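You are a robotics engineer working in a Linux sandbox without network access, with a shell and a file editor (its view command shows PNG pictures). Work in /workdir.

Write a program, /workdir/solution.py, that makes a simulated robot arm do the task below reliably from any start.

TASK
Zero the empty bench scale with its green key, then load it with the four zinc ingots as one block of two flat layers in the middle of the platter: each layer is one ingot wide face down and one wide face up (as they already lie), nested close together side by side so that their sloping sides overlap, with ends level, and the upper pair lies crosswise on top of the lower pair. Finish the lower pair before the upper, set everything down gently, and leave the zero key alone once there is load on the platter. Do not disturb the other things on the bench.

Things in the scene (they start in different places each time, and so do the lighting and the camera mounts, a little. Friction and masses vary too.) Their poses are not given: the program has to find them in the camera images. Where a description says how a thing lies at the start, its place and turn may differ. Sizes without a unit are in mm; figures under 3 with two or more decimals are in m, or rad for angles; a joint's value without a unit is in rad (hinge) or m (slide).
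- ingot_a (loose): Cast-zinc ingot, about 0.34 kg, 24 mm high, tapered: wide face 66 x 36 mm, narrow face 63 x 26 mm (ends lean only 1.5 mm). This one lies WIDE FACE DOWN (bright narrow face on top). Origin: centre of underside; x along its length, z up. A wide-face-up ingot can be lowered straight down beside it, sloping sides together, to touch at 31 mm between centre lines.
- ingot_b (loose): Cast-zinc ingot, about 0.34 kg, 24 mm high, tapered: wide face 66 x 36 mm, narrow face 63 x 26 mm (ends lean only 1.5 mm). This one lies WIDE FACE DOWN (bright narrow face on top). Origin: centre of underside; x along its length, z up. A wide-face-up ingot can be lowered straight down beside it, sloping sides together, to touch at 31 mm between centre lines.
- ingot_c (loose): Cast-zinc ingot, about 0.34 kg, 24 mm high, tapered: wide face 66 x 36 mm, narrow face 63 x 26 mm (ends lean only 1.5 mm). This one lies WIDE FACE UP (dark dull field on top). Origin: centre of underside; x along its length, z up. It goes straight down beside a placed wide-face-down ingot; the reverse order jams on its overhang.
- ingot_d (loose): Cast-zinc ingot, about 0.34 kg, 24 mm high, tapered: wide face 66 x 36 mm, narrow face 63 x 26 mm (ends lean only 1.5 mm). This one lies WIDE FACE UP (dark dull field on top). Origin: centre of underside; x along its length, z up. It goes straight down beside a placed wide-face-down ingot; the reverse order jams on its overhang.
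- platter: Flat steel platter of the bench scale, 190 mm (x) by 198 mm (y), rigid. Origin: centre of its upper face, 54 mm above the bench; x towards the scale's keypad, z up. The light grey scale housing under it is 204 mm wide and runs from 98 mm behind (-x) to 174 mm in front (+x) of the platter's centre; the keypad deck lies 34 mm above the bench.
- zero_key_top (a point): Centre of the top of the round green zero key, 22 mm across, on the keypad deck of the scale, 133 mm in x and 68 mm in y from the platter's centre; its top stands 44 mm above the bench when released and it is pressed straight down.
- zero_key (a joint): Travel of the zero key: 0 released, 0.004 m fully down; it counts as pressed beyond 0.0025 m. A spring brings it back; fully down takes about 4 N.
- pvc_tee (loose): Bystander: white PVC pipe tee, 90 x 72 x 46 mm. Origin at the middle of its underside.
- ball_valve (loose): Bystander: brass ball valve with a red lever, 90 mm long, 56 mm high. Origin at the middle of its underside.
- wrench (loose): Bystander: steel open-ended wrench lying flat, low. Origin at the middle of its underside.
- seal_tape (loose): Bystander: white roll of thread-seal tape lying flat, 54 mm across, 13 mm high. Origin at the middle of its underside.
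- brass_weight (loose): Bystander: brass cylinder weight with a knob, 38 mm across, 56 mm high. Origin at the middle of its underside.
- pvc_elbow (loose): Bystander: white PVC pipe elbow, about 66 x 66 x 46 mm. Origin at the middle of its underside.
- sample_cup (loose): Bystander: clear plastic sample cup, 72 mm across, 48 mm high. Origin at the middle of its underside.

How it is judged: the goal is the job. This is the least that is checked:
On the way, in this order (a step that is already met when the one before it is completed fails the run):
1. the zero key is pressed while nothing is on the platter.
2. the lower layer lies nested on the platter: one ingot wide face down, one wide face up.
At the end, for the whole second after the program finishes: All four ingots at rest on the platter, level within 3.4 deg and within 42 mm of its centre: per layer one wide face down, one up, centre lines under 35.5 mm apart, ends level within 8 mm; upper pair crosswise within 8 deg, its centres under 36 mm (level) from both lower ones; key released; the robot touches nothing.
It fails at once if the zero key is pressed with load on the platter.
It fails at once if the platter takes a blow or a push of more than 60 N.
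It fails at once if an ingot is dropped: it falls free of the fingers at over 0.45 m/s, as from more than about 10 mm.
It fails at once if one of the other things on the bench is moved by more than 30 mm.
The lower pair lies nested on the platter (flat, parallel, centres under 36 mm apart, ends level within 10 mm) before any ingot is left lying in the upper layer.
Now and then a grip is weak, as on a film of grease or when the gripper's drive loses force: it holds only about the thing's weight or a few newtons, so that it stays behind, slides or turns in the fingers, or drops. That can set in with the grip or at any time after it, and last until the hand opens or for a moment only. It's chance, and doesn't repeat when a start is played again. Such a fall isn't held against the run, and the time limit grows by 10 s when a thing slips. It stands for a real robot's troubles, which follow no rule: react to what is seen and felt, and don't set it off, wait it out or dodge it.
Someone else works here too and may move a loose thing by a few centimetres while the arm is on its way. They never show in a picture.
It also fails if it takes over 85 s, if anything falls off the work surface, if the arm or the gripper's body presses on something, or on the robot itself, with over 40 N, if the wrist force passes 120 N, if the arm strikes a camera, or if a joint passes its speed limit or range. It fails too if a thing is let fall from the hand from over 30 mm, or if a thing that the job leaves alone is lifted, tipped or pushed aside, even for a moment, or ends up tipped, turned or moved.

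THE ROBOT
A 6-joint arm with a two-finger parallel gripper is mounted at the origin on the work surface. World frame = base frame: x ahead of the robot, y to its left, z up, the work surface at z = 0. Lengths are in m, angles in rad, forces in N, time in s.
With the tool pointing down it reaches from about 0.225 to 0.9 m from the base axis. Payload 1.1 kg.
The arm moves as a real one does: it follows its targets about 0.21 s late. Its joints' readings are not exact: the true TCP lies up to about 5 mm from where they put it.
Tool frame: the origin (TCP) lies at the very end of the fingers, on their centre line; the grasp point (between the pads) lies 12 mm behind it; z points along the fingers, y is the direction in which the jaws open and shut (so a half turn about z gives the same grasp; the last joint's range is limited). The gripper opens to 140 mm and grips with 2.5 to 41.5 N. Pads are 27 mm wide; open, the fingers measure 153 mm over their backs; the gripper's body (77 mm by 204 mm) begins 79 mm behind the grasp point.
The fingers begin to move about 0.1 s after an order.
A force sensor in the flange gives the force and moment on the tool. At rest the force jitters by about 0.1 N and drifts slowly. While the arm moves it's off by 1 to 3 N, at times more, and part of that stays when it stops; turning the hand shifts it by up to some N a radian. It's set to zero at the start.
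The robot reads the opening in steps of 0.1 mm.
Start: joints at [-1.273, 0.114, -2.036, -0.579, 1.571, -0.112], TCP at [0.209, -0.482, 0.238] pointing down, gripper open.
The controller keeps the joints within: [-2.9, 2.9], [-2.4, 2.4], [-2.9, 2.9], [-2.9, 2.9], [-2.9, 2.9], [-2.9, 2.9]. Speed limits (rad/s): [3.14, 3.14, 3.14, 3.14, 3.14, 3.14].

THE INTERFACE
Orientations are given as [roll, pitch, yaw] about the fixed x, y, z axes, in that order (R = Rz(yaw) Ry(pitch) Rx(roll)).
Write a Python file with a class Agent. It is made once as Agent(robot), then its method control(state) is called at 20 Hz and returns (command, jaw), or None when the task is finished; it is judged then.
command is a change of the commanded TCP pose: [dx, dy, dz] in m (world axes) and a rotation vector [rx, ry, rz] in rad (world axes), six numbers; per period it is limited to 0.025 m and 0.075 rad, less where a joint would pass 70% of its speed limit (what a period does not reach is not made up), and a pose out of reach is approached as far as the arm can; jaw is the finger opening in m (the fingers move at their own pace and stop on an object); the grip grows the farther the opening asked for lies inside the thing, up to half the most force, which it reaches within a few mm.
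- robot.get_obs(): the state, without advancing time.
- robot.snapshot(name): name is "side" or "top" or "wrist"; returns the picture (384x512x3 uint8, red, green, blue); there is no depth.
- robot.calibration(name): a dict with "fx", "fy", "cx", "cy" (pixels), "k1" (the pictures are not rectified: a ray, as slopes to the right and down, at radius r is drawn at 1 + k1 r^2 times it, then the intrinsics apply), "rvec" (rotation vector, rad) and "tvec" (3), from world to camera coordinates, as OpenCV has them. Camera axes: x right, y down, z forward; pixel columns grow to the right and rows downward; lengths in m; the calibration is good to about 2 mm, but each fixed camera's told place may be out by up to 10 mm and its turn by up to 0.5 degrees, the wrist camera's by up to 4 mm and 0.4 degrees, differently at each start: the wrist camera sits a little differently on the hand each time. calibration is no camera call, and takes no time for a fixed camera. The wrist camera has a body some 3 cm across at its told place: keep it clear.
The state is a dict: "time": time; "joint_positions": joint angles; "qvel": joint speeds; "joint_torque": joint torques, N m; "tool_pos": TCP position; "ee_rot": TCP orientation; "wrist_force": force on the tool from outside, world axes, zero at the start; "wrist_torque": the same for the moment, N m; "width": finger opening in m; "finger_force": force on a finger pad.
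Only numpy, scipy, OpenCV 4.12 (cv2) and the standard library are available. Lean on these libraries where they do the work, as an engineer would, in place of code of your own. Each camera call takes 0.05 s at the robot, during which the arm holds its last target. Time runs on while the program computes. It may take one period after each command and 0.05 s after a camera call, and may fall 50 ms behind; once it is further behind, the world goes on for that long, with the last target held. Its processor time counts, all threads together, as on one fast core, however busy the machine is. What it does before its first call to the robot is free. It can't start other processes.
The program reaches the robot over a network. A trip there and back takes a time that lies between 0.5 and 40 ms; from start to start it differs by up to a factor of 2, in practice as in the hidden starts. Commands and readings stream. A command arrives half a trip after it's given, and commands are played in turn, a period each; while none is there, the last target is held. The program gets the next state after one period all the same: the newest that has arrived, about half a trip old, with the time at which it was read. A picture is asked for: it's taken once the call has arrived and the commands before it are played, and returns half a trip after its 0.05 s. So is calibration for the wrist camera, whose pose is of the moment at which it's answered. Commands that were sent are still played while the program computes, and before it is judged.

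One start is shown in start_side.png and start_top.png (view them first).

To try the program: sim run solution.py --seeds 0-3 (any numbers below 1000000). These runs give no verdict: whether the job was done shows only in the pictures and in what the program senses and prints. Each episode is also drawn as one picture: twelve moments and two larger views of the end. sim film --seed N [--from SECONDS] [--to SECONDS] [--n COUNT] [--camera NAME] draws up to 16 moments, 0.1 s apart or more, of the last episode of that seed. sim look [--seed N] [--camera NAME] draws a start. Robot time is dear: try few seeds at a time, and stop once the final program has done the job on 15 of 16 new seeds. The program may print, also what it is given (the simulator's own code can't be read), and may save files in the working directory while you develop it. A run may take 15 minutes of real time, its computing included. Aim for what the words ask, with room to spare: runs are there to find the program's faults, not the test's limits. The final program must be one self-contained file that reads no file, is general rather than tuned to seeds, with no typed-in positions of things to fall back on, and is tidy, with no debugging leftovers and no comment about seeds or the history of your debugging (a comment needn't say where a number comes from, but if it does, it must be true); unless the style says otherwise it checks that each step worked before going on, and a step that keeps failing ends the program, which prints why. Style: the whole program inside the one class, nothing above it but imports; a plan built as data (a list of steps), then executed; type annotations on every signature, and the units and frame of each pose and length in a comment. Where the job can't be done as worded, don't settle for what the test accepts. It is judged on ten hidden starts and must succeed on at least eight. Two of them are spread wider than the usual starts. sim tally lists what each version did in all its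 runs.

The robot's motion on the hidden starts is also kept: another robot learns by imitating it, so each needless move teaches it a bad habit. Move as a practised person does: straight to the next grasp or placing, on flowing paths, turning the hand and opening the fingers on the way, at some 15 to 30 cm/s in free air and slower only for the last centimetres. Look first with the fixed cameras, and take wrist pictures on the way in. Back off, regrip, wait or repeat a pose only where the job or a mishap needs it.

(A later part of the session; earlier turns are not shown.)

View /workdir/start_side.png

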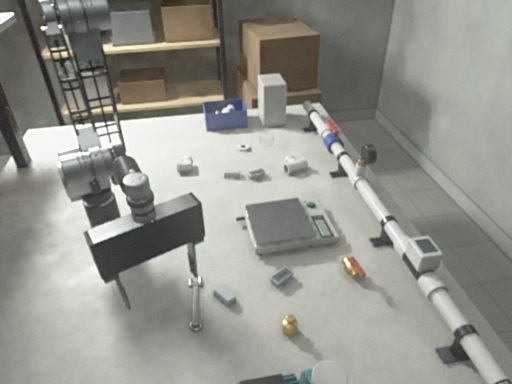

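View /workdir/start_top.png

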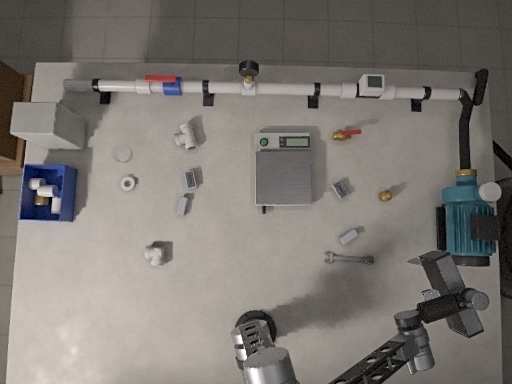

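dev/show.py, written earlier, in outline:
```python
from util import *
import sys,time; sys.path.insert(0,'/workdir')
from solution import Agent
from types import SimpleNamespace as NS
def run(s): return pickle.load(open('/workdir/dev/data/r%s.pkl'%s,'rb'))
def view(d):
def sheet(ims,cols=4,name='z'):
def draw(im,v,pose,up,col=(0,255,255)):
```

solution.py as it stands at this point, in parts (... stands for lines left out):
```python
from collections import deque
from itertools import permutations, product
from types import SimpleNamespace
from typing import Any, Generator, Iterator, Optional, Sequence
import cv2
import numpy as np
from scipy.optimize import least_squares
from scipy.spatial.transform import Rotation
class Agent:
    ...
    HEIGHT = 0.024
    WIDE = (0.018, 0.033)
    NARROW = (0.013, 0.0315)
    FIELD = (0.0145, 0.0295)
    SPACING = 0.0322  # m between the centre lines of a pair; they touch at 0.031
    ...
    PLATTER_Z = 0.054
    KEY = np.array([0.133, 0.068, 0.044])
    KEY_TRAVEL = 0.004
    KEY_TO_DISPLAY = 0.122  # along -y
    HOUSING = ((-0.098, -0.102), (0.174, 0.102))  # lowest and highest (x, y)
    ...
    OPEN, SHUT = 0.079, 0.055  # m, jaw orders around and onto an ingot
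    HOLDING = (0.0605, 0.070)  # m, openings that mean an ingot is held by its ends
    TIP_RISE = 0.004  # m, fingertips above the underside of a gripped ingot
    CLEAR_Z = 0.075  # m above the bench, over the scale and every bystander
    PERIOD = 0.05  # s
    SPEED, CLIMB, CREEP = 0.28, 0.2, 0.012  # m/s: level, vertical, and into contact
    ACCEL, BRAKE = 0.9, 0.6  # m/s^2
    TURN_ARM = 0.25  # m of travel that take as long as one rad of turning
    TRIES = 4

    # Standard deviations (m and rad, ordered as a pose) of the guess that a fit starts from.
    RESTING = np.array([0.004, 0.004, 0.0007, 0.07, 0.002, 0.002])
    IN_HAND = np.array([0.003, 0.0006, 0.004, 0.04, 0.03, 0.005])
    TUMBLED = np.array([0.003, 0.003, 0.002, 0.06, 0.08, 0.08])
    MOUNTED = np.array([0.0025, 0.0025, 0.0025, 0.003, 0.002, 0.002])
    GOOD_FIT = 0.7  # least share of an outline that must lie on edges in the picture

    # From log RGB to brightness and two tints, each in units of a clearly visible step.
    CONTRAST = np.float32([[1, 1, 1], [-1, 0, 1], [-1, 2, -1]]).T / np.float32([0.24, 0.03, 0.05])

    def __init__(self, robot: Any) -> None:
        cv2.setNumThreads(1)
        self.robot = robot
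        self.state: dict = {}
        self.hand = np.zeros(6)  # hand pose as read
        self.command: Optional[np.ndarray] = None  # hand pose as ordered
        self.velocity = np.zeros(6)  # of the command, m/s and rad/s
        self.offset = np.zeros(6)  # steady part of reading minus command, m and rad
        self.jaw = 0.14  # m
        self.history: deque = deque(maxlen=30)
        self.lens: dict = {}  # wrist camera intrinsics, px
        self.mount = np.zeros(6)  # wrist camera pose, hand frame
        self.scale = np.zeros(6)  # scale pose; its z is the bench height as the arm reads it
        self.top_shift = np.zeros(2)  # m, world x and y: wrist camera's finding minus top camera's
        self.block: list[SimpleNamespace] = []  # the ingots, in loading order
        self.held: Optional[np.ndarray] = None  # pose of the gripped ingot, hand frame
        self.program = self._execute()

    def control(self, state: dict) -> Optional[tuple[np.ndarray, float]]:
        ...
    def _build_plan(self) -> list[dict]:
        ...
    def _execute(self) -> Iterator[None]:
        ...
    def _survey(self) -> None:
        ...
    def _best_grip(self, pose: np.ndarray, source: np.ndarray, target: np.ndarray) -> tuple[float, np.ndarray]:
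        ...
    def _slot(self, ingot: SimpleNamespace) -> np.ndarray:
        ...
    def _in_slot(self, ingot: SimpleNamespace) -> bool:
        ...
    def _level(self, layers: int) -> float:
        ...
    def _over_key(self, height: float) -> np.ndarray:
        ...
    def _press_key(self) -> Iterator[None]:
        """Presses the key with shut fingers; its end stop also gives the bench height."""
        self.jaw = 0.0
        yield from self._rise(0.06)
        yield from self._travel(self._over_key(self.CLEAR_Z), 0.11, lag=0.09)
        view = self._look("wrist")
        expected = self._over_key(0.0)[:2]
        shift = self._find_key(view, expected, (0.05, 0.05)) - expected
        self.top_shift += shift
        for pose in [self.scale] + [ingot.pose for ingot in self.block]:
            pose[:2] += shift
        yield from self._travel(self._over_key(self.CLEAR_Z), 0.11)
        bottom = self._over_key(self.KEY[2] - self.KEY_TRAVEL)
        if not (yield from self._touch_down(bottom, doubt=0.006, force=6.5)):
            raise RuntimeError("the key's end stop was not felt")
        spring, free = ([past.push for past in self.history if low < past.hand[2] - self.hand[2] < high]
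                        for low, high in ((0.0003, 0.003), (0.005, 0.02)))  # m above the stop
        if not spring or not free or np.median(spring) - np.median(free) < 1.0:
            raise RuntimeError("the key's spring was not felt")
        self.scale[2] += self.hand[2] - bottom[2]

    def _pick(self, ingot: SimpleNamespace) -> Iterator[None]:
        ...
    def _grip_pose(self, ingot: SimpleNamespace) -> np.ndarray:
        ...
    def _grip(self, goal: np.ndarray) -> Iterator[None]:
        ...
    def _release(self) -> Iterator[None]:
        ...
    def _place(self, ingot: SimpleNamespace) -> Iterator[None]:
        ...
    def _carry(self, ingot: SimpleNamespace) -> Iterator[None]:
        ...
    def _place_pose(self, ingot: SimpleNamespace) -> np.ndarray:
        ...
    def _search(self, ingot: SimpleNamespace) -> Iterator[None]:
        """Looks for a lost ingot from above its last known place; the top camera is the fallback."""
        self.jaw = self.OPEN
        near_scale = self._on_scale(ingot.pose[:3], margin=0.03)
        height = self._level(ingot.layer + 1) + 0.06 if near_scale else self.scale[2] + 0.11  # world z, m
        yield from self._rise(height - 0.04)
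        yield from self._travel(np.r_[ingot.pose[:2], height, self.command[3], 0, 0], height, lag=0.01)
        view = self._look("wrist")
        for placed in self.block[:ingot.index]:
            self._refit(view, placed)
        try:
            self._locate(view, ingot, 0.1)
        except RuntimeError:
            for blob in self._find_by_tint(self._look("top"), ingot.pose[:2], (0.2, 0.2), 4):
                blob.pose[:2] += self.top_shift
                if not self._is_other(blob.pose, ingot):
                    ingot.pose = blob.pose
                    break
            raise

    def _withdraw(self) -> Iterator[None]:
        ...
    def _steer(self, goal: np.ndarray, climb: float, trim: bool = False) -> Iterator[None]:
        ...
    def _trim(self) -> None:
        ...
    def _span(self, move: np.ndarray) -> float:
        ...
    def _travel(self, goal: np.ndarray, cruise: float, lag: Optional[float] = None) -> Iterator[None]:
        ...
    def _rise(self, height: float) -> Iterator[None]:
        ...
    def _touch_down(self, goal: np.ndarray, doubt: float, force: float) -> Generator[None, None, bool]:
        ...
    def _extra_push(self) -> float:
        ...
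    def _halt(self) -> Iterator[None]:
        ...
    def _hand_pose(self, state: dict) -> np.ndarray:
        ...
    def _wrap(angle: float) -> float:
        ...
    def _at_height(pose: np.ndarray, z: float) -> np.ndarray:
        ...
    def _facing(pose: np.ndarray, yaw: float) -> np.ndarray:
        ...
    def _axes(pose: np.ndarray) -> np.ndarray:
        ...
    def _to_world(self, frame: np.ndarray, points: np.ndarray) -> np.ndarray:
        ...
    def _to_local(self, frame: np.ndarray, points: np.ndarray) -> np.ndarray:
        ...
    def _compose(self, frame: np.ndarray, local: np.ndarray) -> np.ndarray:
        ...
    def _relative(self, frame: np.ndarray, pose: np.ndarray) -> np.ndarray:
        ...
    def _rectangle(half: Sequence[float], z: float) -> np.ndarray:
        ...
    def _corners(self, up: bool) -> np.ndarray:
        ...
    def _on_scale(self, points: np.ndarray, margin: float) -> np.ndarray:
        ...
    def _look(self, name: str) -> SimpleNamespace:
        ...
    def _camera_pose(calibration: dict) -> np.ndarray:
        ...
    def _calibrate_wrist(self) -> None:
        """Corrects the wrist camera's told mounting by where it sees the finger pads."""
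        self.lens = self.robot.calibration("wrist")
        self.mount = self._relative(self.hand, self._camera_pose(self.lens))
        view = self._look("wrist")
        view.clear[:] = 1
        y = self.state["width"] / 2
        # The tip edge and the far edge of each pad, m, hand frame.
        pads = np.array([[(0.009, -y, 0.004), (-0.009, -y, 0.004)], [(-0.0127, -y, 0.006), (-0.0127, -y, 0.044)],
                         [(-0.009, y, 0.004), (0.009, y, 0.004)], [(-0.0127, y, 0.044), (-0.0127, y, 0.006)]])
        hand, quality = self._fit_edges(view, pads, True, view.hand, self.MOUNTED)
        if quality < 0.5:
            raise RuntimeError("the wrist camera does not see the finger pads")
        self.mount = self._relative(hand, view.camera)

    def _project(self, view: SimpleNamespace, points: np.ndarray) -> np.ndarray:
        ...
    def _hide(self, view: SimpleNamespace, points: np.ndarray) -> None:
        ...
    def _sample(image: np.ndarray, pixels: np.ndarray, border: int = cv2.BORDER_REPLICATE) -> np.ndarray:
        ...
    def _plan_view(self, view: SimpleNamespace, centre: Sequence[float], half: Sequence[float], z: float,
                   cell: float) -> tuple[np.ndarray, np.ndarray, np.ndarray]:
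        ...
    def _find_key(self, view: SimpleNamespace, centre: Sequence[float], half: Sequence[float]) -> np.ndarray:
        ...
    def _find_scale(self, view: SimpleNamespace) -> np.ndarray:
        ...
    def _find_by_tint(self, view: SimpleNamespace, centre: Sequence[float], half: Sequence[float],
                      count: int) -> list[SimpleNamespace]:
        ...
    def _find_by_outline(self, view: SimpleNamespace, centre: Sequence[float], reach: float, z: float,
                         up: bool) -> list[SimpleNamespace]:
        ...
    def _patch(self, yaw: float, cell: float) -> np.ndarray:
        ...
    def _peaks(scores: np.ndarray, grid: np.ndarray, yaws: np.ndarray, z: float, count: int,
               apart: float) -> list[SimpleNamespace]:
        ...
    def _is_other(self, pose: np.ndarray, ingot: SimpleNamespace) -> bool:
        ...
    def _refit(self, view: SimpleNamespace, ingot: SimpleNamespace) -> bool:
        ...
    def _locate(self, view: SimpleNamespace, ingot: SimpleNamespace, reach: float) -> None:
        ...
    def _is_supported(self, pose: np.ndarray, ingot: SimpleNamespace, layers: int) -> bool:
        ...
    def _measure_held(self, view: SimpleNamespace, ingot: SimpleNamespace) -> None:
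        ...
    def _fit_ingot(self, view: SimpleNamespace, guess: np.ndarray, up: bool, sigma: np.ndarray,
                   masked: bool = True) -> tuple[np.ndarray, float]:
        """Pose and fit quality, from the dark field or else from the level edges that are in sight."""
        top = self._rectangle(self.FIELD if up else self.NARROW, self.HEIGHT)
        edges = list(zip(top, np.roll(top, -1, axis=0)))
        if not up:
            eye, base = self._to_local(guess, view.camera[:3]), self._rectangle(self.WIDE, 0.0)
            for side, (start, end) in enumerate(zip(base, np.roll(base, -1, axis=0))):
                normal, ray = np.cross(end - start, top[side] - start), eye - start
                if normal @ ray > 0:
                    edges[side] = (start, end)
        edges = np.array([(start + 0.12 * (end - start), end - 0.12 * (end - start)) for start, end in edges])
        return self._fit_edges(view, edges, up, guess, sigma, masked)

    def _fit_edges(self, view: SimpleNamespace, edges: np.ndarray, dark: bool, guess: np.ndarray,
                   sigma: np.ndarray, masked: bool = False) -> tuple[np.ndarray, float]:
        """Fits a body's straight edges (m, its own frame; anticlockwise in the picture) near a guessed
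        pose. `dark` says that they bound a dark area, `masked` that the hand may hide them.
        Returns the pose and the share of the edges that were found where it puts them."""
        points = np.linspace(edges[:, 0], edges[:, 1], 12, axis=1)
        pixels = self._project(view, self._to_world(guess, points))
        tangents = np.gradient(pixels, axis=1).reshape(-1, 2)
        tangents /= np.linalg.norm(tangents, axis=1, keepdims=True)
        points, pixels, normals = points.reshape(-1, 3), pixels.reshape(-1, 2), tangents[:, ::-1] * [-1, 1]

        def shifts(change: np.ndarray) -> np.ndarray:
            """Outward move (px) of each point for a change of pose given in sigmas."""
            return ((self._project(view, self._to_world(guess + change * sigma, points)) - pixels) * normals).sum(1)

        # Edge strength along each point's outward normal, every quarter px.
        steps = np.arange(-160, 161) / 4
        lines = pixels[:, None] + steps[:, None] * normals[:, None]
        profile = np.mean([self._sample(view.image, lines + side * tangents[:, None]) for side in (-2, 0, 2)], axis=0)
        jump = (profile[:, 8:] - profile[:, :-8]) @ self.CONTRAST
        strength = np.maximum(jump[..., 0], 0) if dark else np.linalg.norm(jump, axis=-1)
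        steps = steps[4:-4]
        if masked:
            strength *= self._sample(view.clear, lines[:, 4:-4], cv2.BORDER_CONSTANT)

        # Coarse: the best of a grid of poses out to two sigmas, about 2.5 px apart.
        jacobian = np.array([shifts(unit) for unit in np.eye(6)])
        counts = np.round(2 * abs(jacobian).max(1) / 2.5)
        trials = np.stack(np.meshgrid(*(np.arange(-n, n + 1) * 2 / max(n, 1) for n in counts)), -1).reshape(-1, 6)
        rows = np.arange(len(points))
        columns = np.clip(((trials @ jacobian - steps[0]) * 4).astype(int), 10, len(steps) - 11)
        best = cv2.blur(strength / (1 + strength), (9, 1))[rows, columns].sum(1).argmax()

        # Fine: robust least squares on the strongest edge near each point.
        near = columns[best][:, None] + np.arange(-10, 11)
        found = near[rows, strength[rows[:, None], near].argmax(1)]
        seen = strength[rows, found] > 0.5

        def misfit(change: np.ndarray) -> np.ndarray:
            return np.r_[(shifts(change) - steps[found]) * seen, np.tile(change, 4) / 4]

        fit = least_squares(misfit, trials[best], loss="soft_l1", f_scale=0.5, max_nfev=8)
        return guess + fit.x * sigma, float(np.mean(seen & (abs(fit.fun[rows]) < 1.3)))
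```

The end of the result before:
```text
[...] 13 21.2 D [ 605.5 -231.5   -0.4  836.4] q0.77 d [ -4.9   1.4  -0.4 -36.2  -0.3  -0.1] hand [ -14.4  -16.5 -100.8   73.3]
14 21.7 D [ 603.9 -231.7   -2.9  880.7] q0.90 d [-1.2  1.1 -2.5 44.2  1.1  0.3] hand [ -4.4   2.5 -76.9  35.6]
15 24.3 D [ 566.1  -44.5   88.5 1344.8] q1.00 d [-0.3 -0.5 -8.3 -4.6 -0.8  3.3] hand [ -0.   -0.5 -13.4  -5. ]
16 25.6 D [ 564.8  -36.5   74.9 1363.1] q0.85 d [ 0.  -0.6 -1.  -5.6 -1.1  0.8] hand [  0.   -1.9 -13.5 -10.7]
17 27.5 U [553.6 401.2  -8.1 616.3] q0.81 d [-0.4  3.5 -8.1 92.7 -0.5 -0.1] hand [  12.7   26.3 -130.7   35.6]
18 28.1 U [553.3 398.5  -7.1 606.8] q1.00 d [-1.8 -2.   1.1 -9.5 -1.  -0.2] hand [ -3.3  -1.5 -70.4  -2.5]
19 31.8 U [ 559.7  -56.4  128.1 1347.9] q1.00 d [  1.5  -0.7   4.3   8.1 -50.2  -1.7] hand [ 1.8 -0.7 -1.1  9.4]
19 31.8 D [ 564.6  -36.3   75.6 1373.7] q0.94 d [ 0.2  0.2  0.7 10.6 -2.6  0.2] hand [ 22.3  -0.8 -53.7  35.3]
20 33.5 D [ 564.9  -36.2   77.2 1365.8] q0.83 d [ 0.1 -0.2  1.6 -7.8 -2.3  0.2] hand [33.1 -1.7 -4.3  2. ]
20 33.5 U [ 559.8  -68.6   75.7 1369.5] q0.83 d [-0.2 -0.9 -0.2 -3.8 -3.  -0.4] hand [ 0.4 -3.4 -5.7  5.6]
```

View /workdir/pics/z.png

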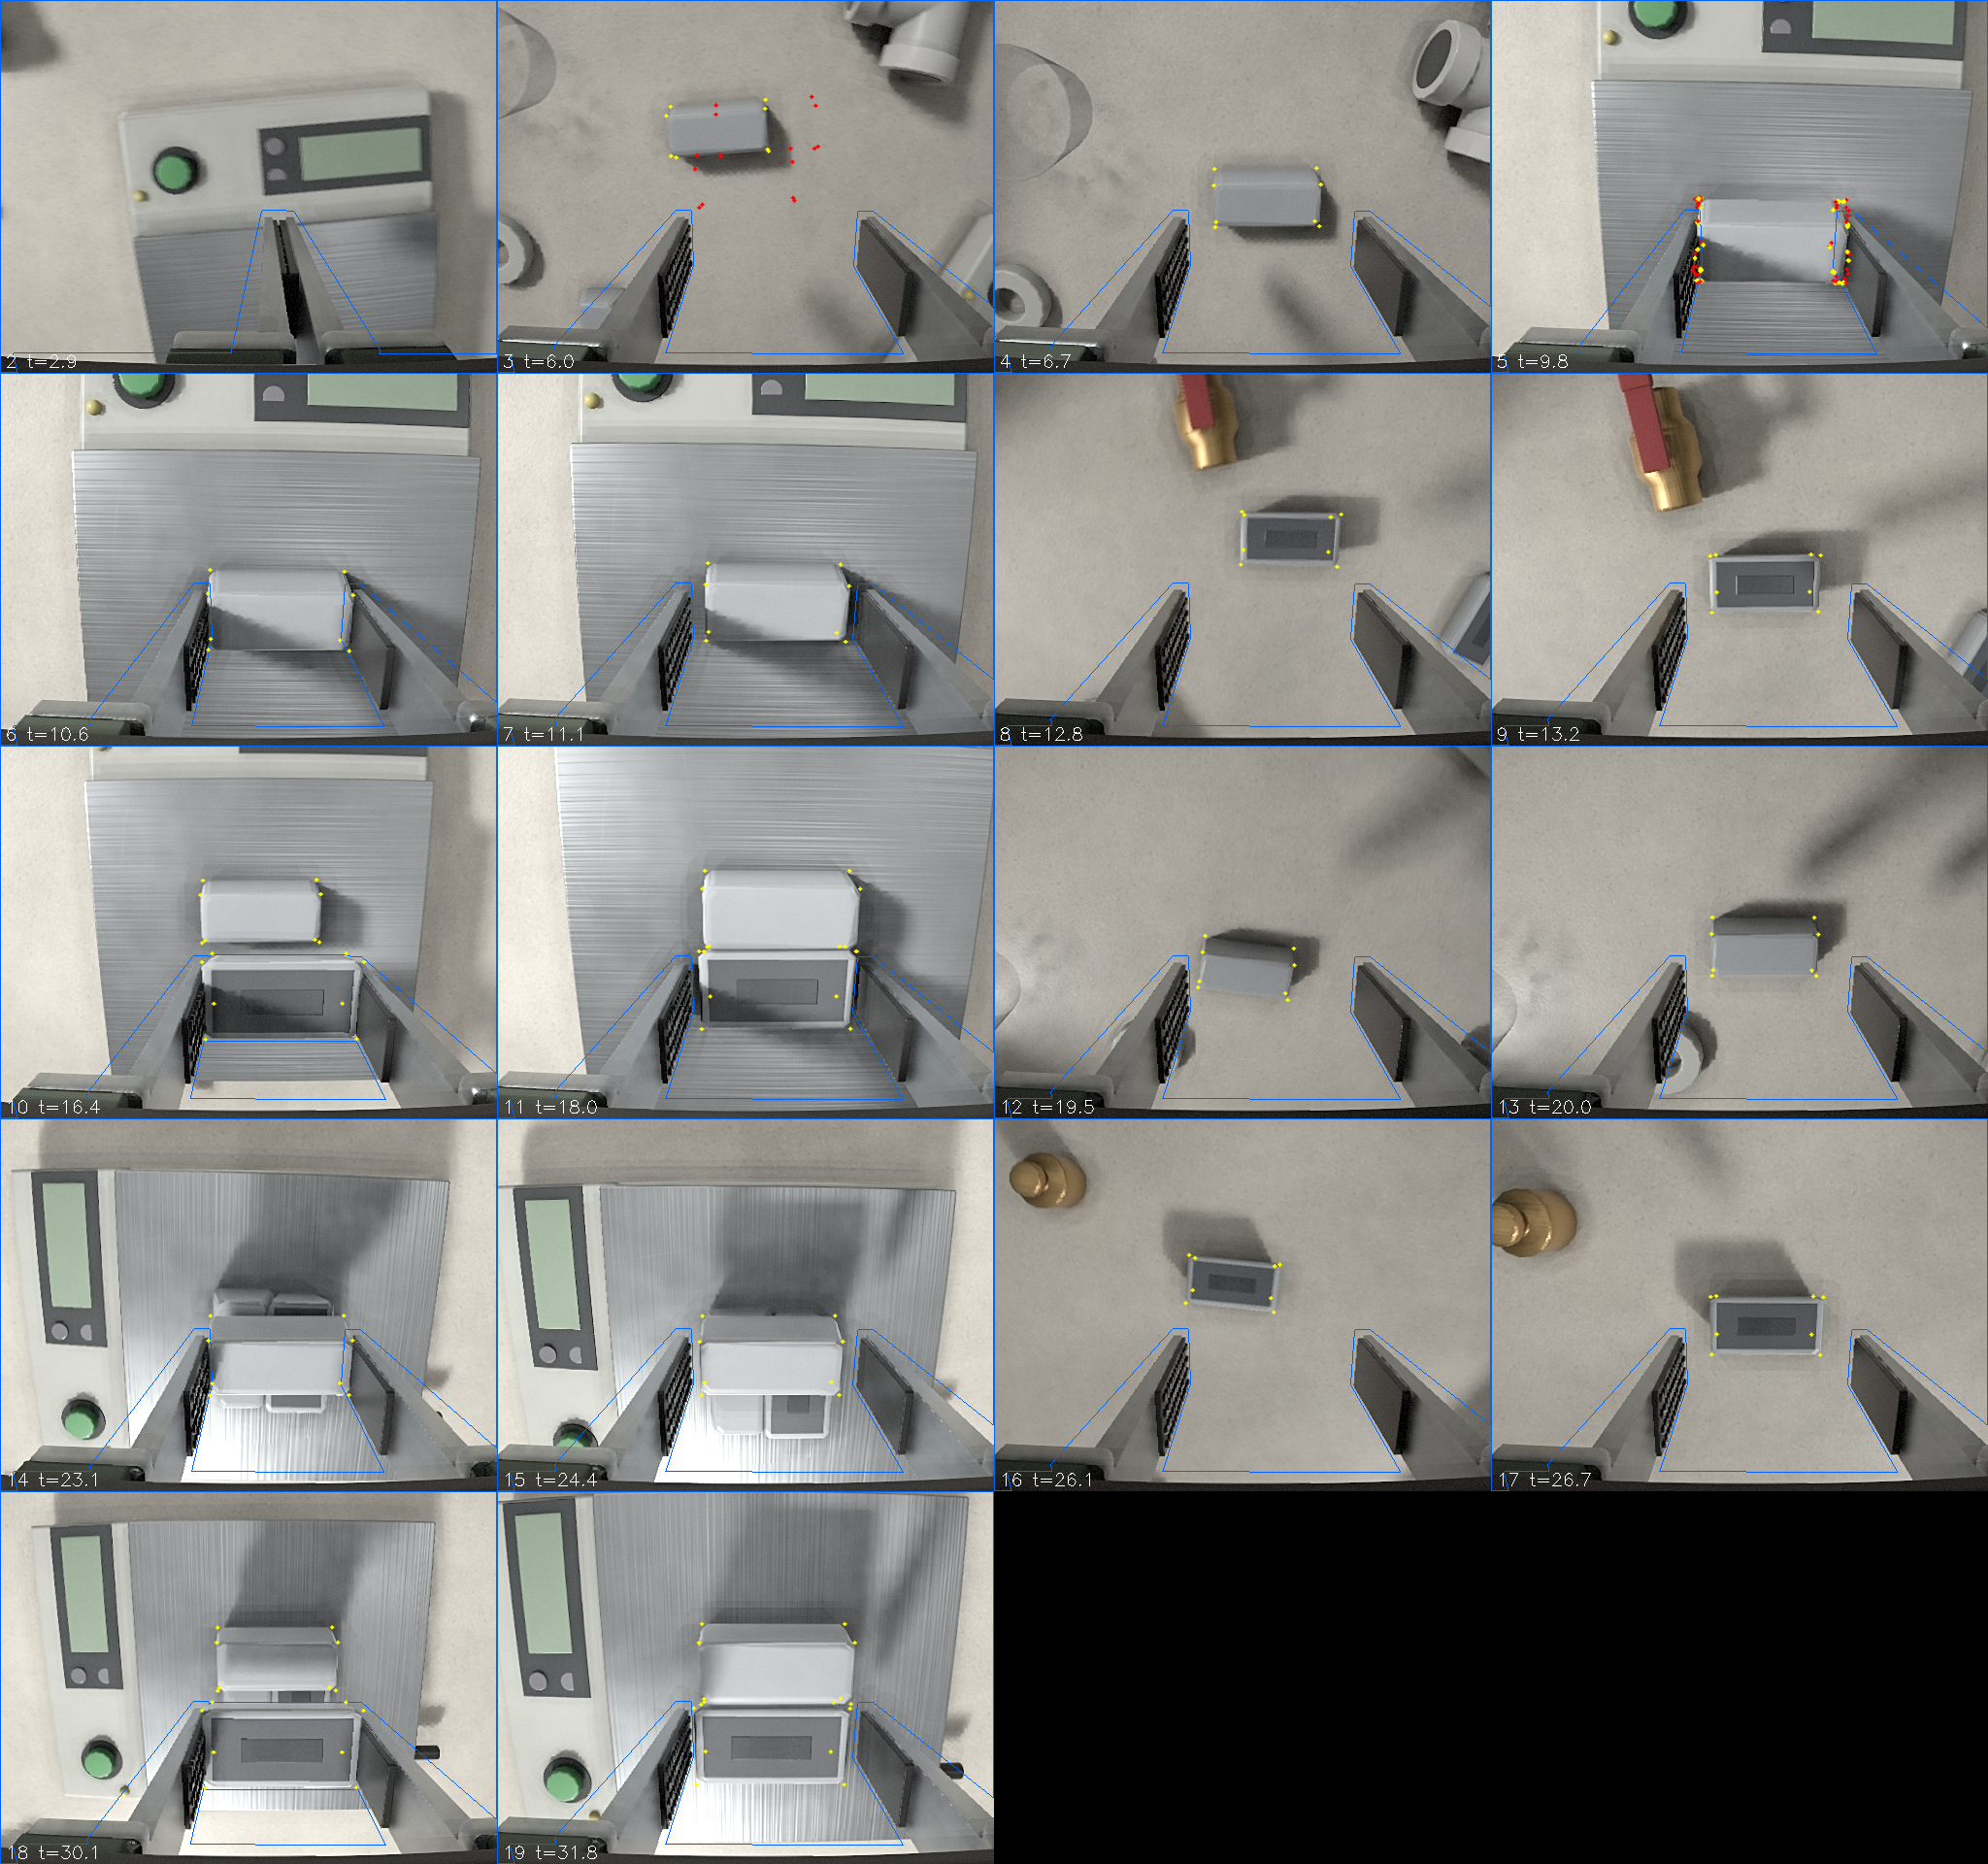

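```bash
cd /workdir/dev; python3 -c "import matplotlib; print(matplotlib.__version__)"; cat > trace.py <<'E'
from show import *
def plot(s,t0,t1):
    L=[l for l in run(s)['log'] if t0<=l[0]['time']<=t1];T=np.array([l[0]['time'] for l in L]);P=np.array([l[0]['tool_pos'] for l in L])
    V=np.gradient(P,T,axis=0)
    rows=[('z mm / cmd',[P[:,2]*1e3,[l[1][2]*1e3 for l in L]],-10,150),('speed cm/s',[np.linalg.norm(V,axis=1)*100],0,40),('width mm',[[l[0]['width']*1e3 for l in L]],60,68),('finger N',[[l[0]['finger_force'] for l in L]],0,28),('Fz N',[[l[0]['wrist_force'][2] for l in L]],-8,24)]
    o=[];W,H=1800,150
    for n,ys,lo,hi in rows:
        im=np.full((H,W,3),255,'u1');X=(T-T[0])/(T[-1]-T[0])*(W-40)+35
        for k in range(5): y=int(H-1-k*(H-1)/4);cv2.line(im,(0,y),(W,y),(210,)*3);cv2.putText(im,'%g'%(lo+k*(hi-lo)/4),(0,y-2),0,.4,(0,0,0))
        for t in range(int(T[0])+1,int(T[-1])+1): x=int(np.interp(t,T,X));cv2.line(im,(x,0),(x,H),(225,)*3);cv2.putText(im,str(t),(x,H-3),0,.4,(0,0,0))
        for y,c in zip(ys,((200,0,0),(0,0,220))): cv2.polylines(im,[np.c_[X,H-1-(np.clip(y,lo,hi)-lo)/(hi-lo)*(H-1)].astype('i4')],False,c,1,cv2.LINE_AA)
        cv2.putText(im,'%s %s'%(s,n),(50,14),0,.5,(0,100,0));o.append(im)
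    return o
sheet([i for s in sys.argv[1].split(',') for i in plot(s,*map(float,sys.argv[2:4]))],1,'t')
E
python3 trace.py 18,19 0 99; python3 -c "
from show import *
print(run(18)['scale'],run(19)['scale'])"
```

View /workdir/pics/t.png

```text
[ 0.4498  0.0604 -0.0019 -0.2073  0.      0.    ] [ 0.5575 -0.0514 -0.0021 -0.2188  0.      0.    ]
Traceback (most recent call last):
  File "<string>", line 1, in <module>
    import matplotlib; print(matplotlib.__version__)
    ^^^^^^^^^^^^^^^^^
ModuleNotFoundError: No module named 'matplotlib'
```

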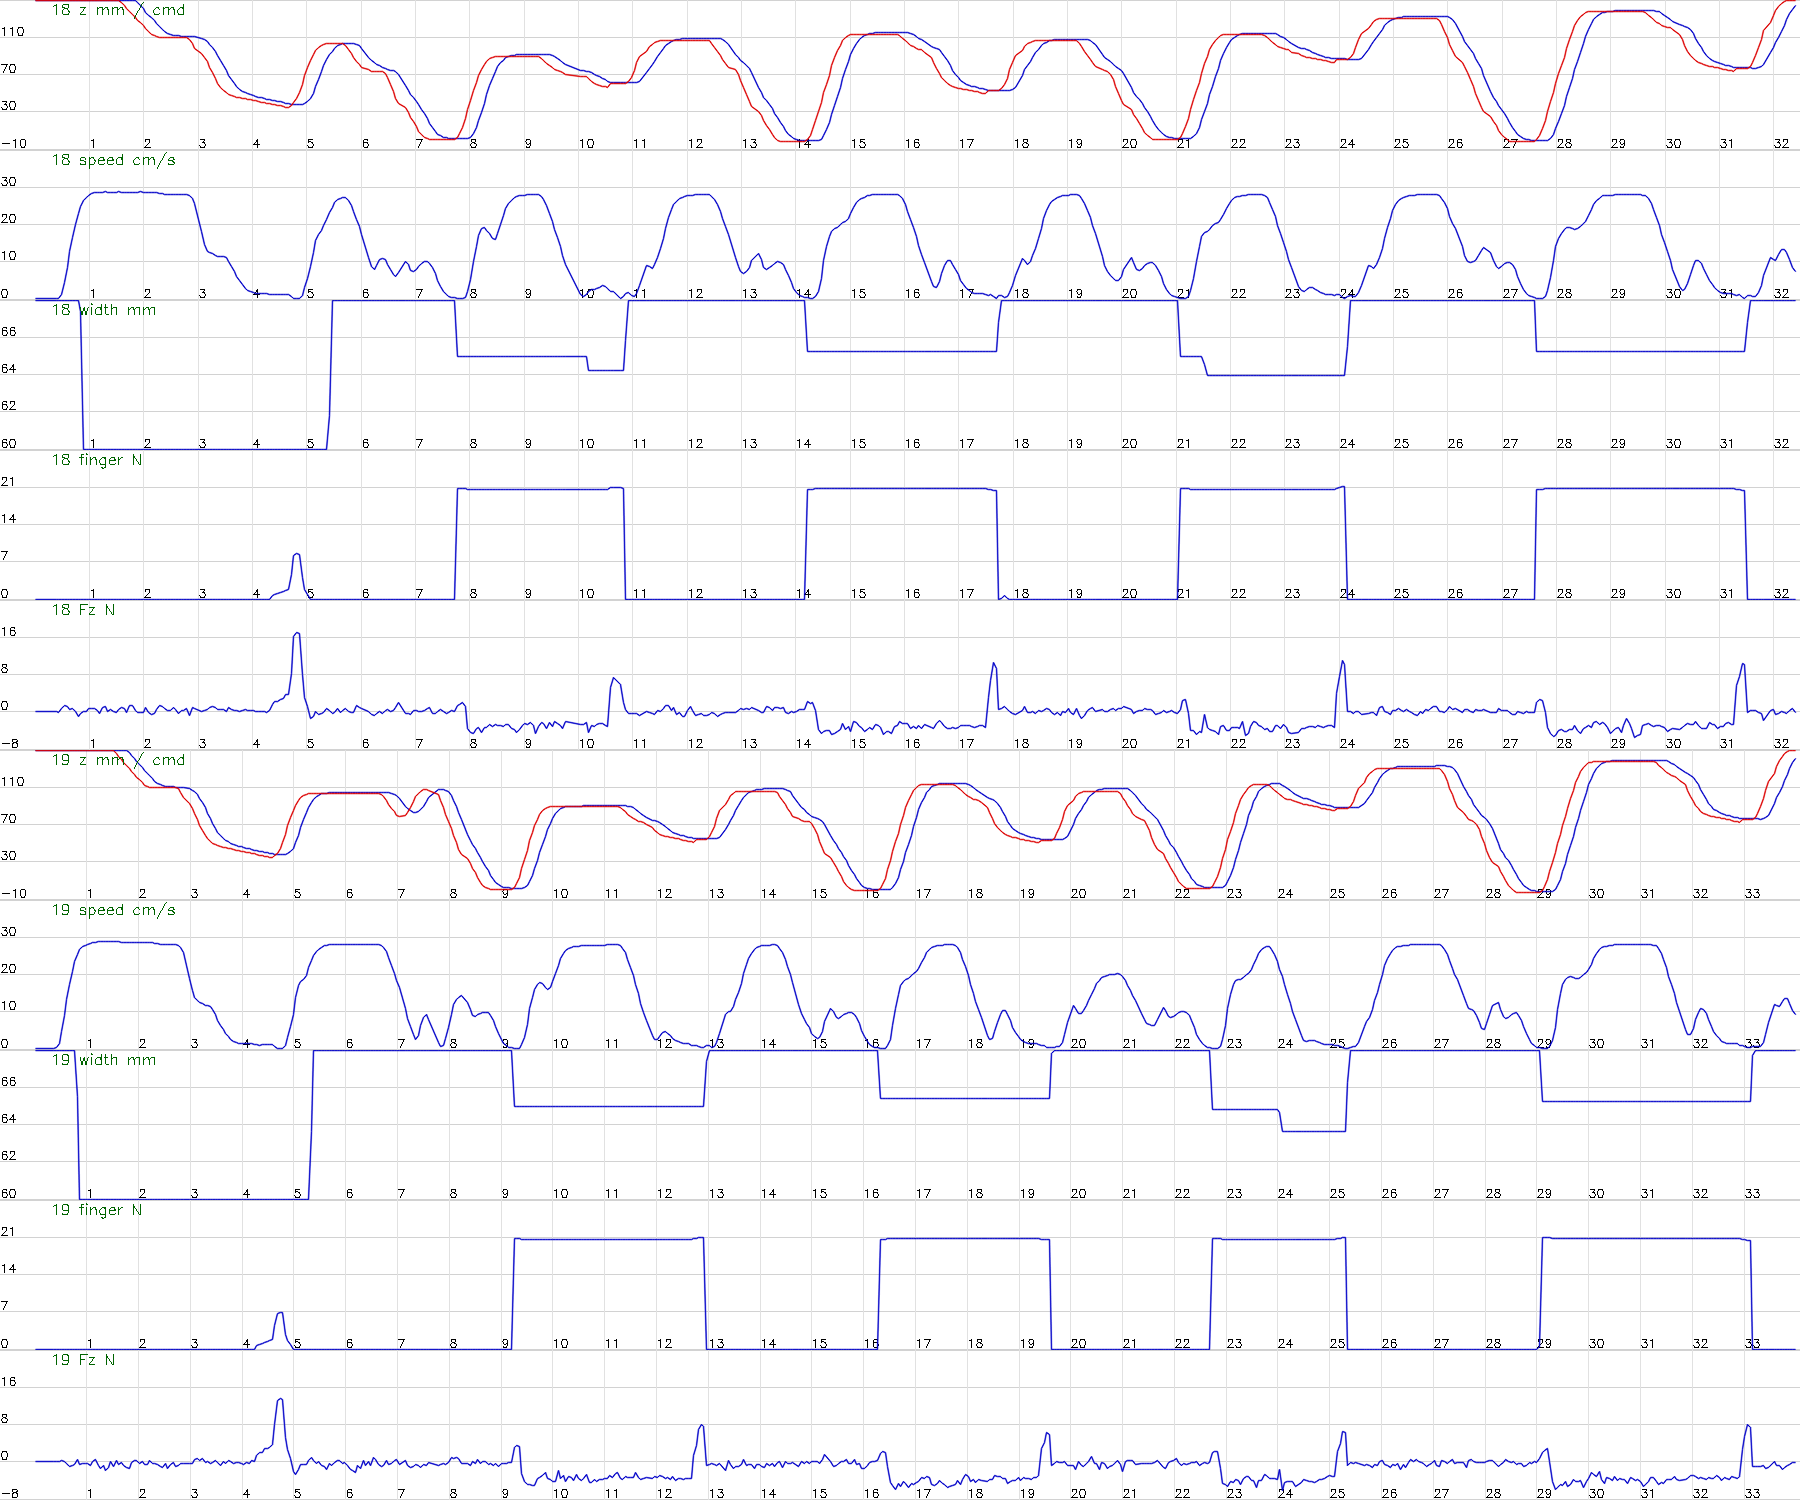

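```bash
cd /workdir/dev; python3 - <<'E'
from show import *
for s,t in((18,10.1),(18,21.5),(19,24.0)):
    for st,c,j,o in run(s)['log']:
        if abs(st['time']-t)<.3: print('%.3f'%st['time'],st['tool_pos']*1000,np.round(st['wrist_force'],1),np.round(st['wrist_torque'],2),'%.2f %.2f'%(st['width']*1000,st['finger_force']))
    print()
for s in (12,13):
    w=[(round(st['time'],1),round(st['width']*1000,1)) for st,*_ in run(s)['log'] if st['finger_force']>15]
    print([b for a,b in zip([(0,0)]+w,w) if a[1]!=b[1]])
E
cd ..; sim film --seed 19 --from 23.6 --to 24.3 --n 8 --camera wrist
```

```text
10.042 [466.3151  57.5458  74.0809] [ 0.7 -3.2 -2.7] [0.01 0.03 0.04] 64.94 20.60
10.092 [466.1605  57.3021  73.8225] [ 0.1 -2.8 -2.6] [0.01 0.04 0.04] 64.94 20.60
10.142 [466.3422  57.2036  73.5183] [ 0.2 -2.8 -2.4] [0.01 0.02 0.05] 64.94 20.60
10.192 [466.7589  56.9321  72.9266] [ 0.9 -3.1 -4.4] [ 0.04 -0.03  0.04] 64.22 20.59
10.242 [466.456   56.4839  71.6601] [ 0.1 -3.  -3. ] [-0.    0.11  0.04] 64.22 20.60
10.292 [466.1822  56.1963  70.4595] [-0.3 -3.1 -3.1] [0.   0.07 0.04] 64.22 20.60
10.342 [465.9799  56.1207  69.2217] [ 0.  -2.8 -2.8] [0.02 0.07 0.04] 64.22 20.61
10.392 [465.8583  56.1214  67.752 ] [-0.3 -2.9 -2.5] [0.03 0.08 0.05] 64.22 20.61

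21.225 [469.9957 370.8427   1.5759] [ 0.2  0.9 -0.4] [ 0.15  0.03 -0.01] 64.94 20.69
21.275 [469.5207 370.3531   1.7355] [ 0.4  0.8 -4. ] [ 0.04 -0.   -0.  ] 64.94 20.58
21.325 [468.8707 369.755    3.203 ] [ 0.   0.6 -4.1] [ 0.01  0.03 -0.  ] 64.94 20.58
21.375 [468.763  369.5717   7.142 ] [-0.  -1.2 -4.9] [ 0.   -0.   -0.01] 64.94 20.58
21.425 [468.8973 369.5961  13.3647] [ 0.7 -0.4 -4.2] [-0.    0.01  0.01] 64.94 20.58
21.475 [468.9998 369.6454  21.1439] [-0.1 -0.5 -4.4] [-0.01  0.    0.01] 64.94 20.58
21.525 [469.3297 369.8483  30.0091] [ 0.  -0.3 -0.7] [-0.04  0.05 -0.01] 64.51 20.63
21.575 [469.3724 369.8324  38.9193] [ 0.5 -0.5 -3.3] [ 0.03  0.03 -0.01] 63.94 20.59
21.625 [469.4538 369.5152  48.0965] [ 0.4  0.2 -3.8] [ 0.09  0.   -0.02] 63.94 20.59
21.675 [469.5621 368.3713  57.5653] [-0.4  0.6 -3.9] [ 0.04  0.07 -0.02] 63.94 20.59
21.725 [470.079  366.2057  67.404 ] [-0.1  1.3 -4.3] [ 0.1 -0.   0. ] 63.94 20.59
21.775 [470.4797 362.3197  76.8917] [ 1.1  0.5 -4.9] [ 0.13 -0.02  0.  ] 63.94 20.60

23.733 [ 590.2818 -162.8791  110.9132] [-1.3 -2.1 -2.7] [0.02 0.   0.02] 64.80 20.59
23.783 [ 587.382  -149.5128  112.3056] [-2.  -2.6 -2.9] [ 0.01  0.02 -0.01] 64.80 20.59
23.833 [ 584.6473 -136.0599  113.2185] [-1.7 -2.8 -3.5] [ 0.05 -0.    0.02] 64.80 20.59
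23.883 [ 581.9197 -122.7173  113.7824] [-1.4 -1.1 -3.6] [ 0.06  0.01 -0.01] 64.80 20.59
23.933 [ 579.258  -109.8743  114.0649] [-1.3 -2.1 -3.6] [ 0.07  0.01 -0.01] 64.80 20.59
23.983 [576.8292 -97.8407 114.0303] [-1.7 -0.4 -3.7] [0.09 0.02 0.01] 64.80 20.59
24.033 [574.6744 -86.8327 113.5217] [-1.9 -0.1 -1.7] [0.11 0.09 0.03] 64.66 20.65
24.083 [572.7211 -76.9492 112.3881] [-2.4 -1.2 -6.1] [0.14 0.13 0.01] 63.65 20.57
24.133 [570.5948 -68.1469 110.3744] [-0.8 -0.9 -4.4] [ 0.11  0.07 -0.02] 63.65 20.59
24.183 [568.9931 -60.5907 108.4292] [-0.8 -0.9 -4.3] [0.08 0.05 0.  ] 63.65 20.59
24.233 [567.7679 -54.2547 106.5775] [-1.7 -0.8 -4.3] [ 0.1   0.01 -0.01] 63.65 20.59
24.283 [566.7359 -49.1799 104.5853] [-1.2 -1.  -4.3] [0.1  0.03 0.01] 63.65 20.59

[(7.9, 62.8), (8.0, 62.6), (8.2, 62.8), (8.4, 62.6), (8.4, 60.9), (15.4, 65.5), (15.6, 65.4), (19.9, 62.1), (23.6, 64.9), (31.3, 65.4)]
[(8.7, 82.1), (8.8, 79.8), (8.8, 76.5), (8.9, 75.6), (9.3, 65.8), (16.5, 79.8), (16.5, 77.0), (16.6, 76.3), (17.0, 65.1), (24.6, 65.8), (32.4, 65.2), (36.6, 65.1)]
picture: /workdir/pics/part_0_19.png
```

View /workdir/pics/part_0_19.png

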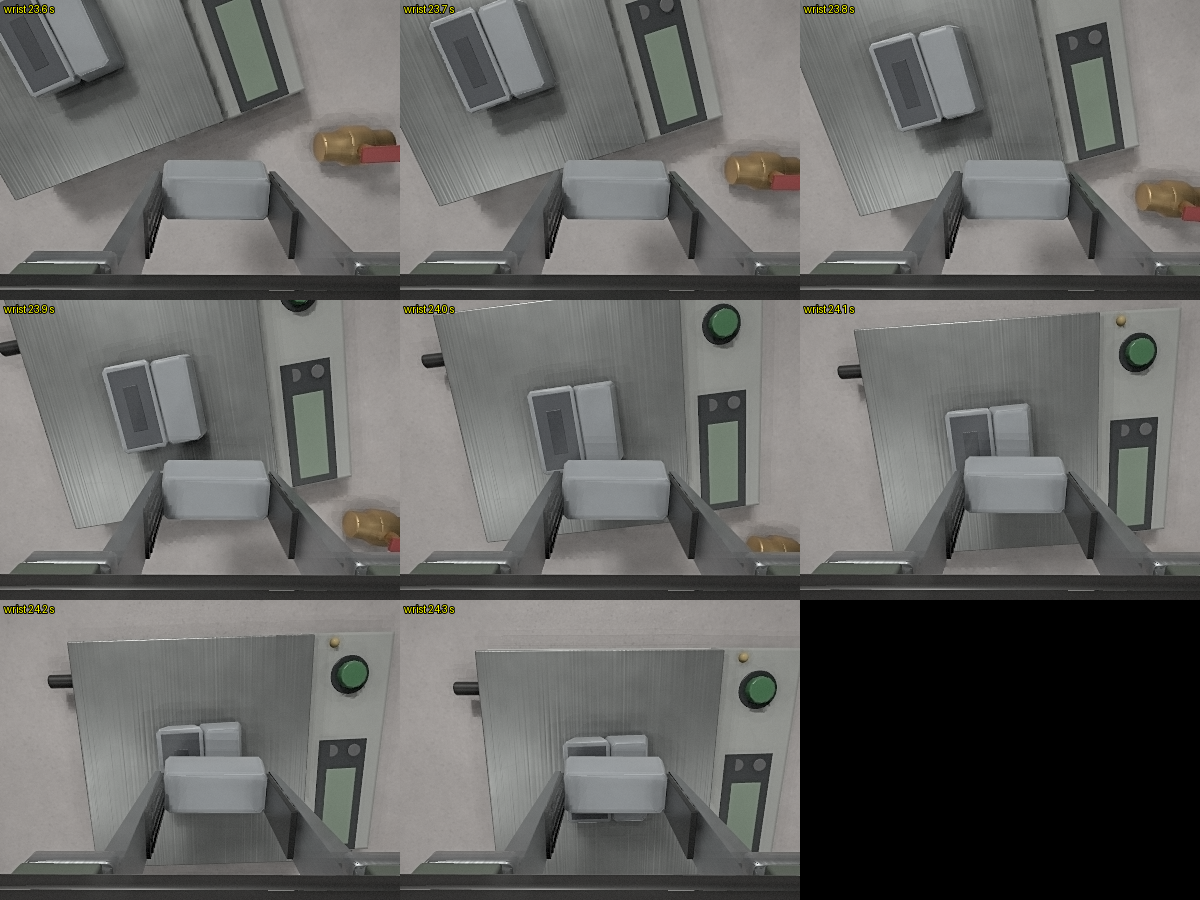

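```bash
cd /workdir; cat > dev/ed.py <<'E'
def sub(*pairs):
    s=open('/workdir/solution.py').read()
    for a,b in zip(pairs[::2],pairs[1::2]):
        assert s.count(a)==1,(s.count(a),a)
        s=s.replace(a,b)
    open('/workdir/solution.py','w').write(s)
E
cd dev; python3 - <<'E'
from ed import sub
sub("[0.004, 0.004, 0.0007, 0.07, 0.002, 0.002]","[0.004, 0.004, 0.0, 0.07, 0.0, 0.0]",
"[0.003, 0.0006, 0.004, 0.04, 0.03, 0.005]","[0.003, 0.0006, 0.004, 0.04, 0.02, 0.0]",
"    TUMBLED = np.array([0.003, 0.003, 0.002, 0.06, 0.08, 0.08])\n","",
"""        for pose in [self.scale] + [ingot.pose for ingot in self.block]:
            pose[:2] += shift
""","",
"""        self.top_shift += shift
""","""        self._shift_scene(np.r_[shift, 0.0])
""",
"""        self.scale[2] += self.hand[2] - bottom[2]
""","""        self._shift_scene(np.r_[0.0, 0.0, self.hand[2] - bottom[2]])

    def _shift_scene(self, shift: np.ndarray) -> None:
        \"\"\"Corrects all that the top camera found by a shift (m, world).\"\"\"
        self.top_shift += shift
        for pose in [self.scale] + [ingot.pose for ingot in self.block]:
            pose[:3] += shift
""",
"np.zeros(2)  # m, world x and y: wrist camera's finding minus top camera's","np.zeros(3)  # m, world: correction to what the top camera finds",
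"blob.pose[:2] += self.top_shift","blob.pose[:2] += self.top_shift[:2]",
"self._fit_edges(view, pads, True, view.hand","self._fit_edges(view, pads, \"dark\", view.hand",
"        view.clear[:] = 1\n","",
"        return self._fit_edges(view, edges, up, guess, sigma, masked)",
"""        inside = "dark" if up else "blue" if guess[2] < self.scale[2] + 0.01 else "any"
        return self._fit_edges(view, edges, inside, guess, sigma, masked)""",
"edges: np.ndarray, dark: bool,","edges: np.ndarray, inside: str,",
"`dark` says that they bound a dark area, `masked` that the hand may hide them.","`inside` is how the area they bound stands out: \"dark\", \"blue\" or \"any\" way.\n        `masked` says that the hand may hide them.",
"""        jump = (profile[:, 8:] - profile[:, :-8]) @ self.CONTRAST
        strength = np.maximum(jump[..., 0], 0) if dark else np.linalg.norm(jump, axis=-1)
""","""        jump = (profile[:, 8:] - profile[:, :-8]) @ self.CONTRAST
        light = np.exp(profile[:, 4:-4].mean(-1))
        jump[..., 0] *= light / light.mean()  # undoes the logarithm's pull towards the dark side
        strength = {"dark": np.maximum(jump[..., 0], 0), "blue": np.maximum(-1.5 * jump[..., 1], 0),
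                    "any": np.linalg.norm(jump, axis=-1)}[inside]
""")
E
cat > age.py <<'E'
from show import *
rows=[]
for s in sys.argv[1:]:
    D=run(s);A.scale=D['scale'];T=np.array([l[0]['time'] for l in D['log']]);H=np.array([A._hand_pose(l[0]) for l in D['log']]);H[:,3]=np.unwrap(H[:,3])
    best={}
    for f in D['fits']:
        if f['prior'][2]<.01 and f['res'][1]>best.get(f['n'],(0,.6))[1]: best[f['n']]=(f,f['res'][1])
    out={}
    for n,(f,q) in best.items():
        d=D['views'][n];v=view(d);g=f['prior'].copy();g[2]=A.scale[2];g[4:]=0
        p,q2=A._fit_ingot(v,g,f['up'],A.RESTING);k=np.searchsorted(T,d['t']);vel=(H[k+1]-H[k-1])/(T[k+1]-T[k-1])
        e=.01;v.camera=A._compose(v.hand-vel*e,A._relative(v.hand,v.camera));p2,_=A._fit_ingot(v,p,f['up'],A.RESTING)
        out[n]=(p,(p2-p)/e,q2)
        if n-1 in out:
            a,b=out[n-1],out[n];dp=(a[0]-b[0])[[0,1,3]]*[1,1,.03];J=(a[1]-b[1])[[0,1,3]]*[1,1,.03]
            print(s,n,f['up'],'q %.2f %.2f'%(a[2],b[2]),np.round(dp*1000,1),'extra age ms %.1f'%(-dp@J/(J@J)*1000),'resid',np.round((dp-J*(dp@J)/(J@J))*1000,1))
E
python3 age.py 18 19
```

```text
18 4 False q 0.98 0.96 [-0.4  1.  -0.1] extra age ms 8.2 resid [-0.  -0.  -0.1]
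18 9 True q 1.00 1.00 [ 0.9 -1.4  0.2] extra age ms 19.4 resid [0.3 0.1 0.2]
18 13 False q 0.98 0.96 [-0.7  0.7  0.2] extra age ms 5.4 resid [-0.7 -0.   0.2]
18 17 True q 1.00 1.00 [ 0.  -0.7  0. ] extra age ms 5.0 resid [-0.1 -0.   0.1]
19 4 False q 0.17 0.94 [-37.9  59.    0.2] extra age ms -103.4 resid [5.7 5.  5.1]
19 5 False q 0.94 1.00 [ 0.   0.4 -0.1] extra age ms -6.3 resid [-0.1  0.4 -0. ]
19 6 False q 1.00 0.94 [-0.5  0.  -0.2] extra age ms 2.9 resid [-0.4 -0.1 -0.2]
19 10 True q 0.79 1.00 [-0.  -1.2  0. ] extra age ms 13.3 resid [ 0.2 -0.1  0.1]
19 14 False q 0.81 0.98 [ 0.5 -0.8  0.1] extra age ms 11.0 resid [ 0.3 -0.1 -0.4]
19 18 True q 0.77 0.94 [0.2 2.  1. ] extra age ms 11.2 resid [-0.   0.4 -0.4]
```

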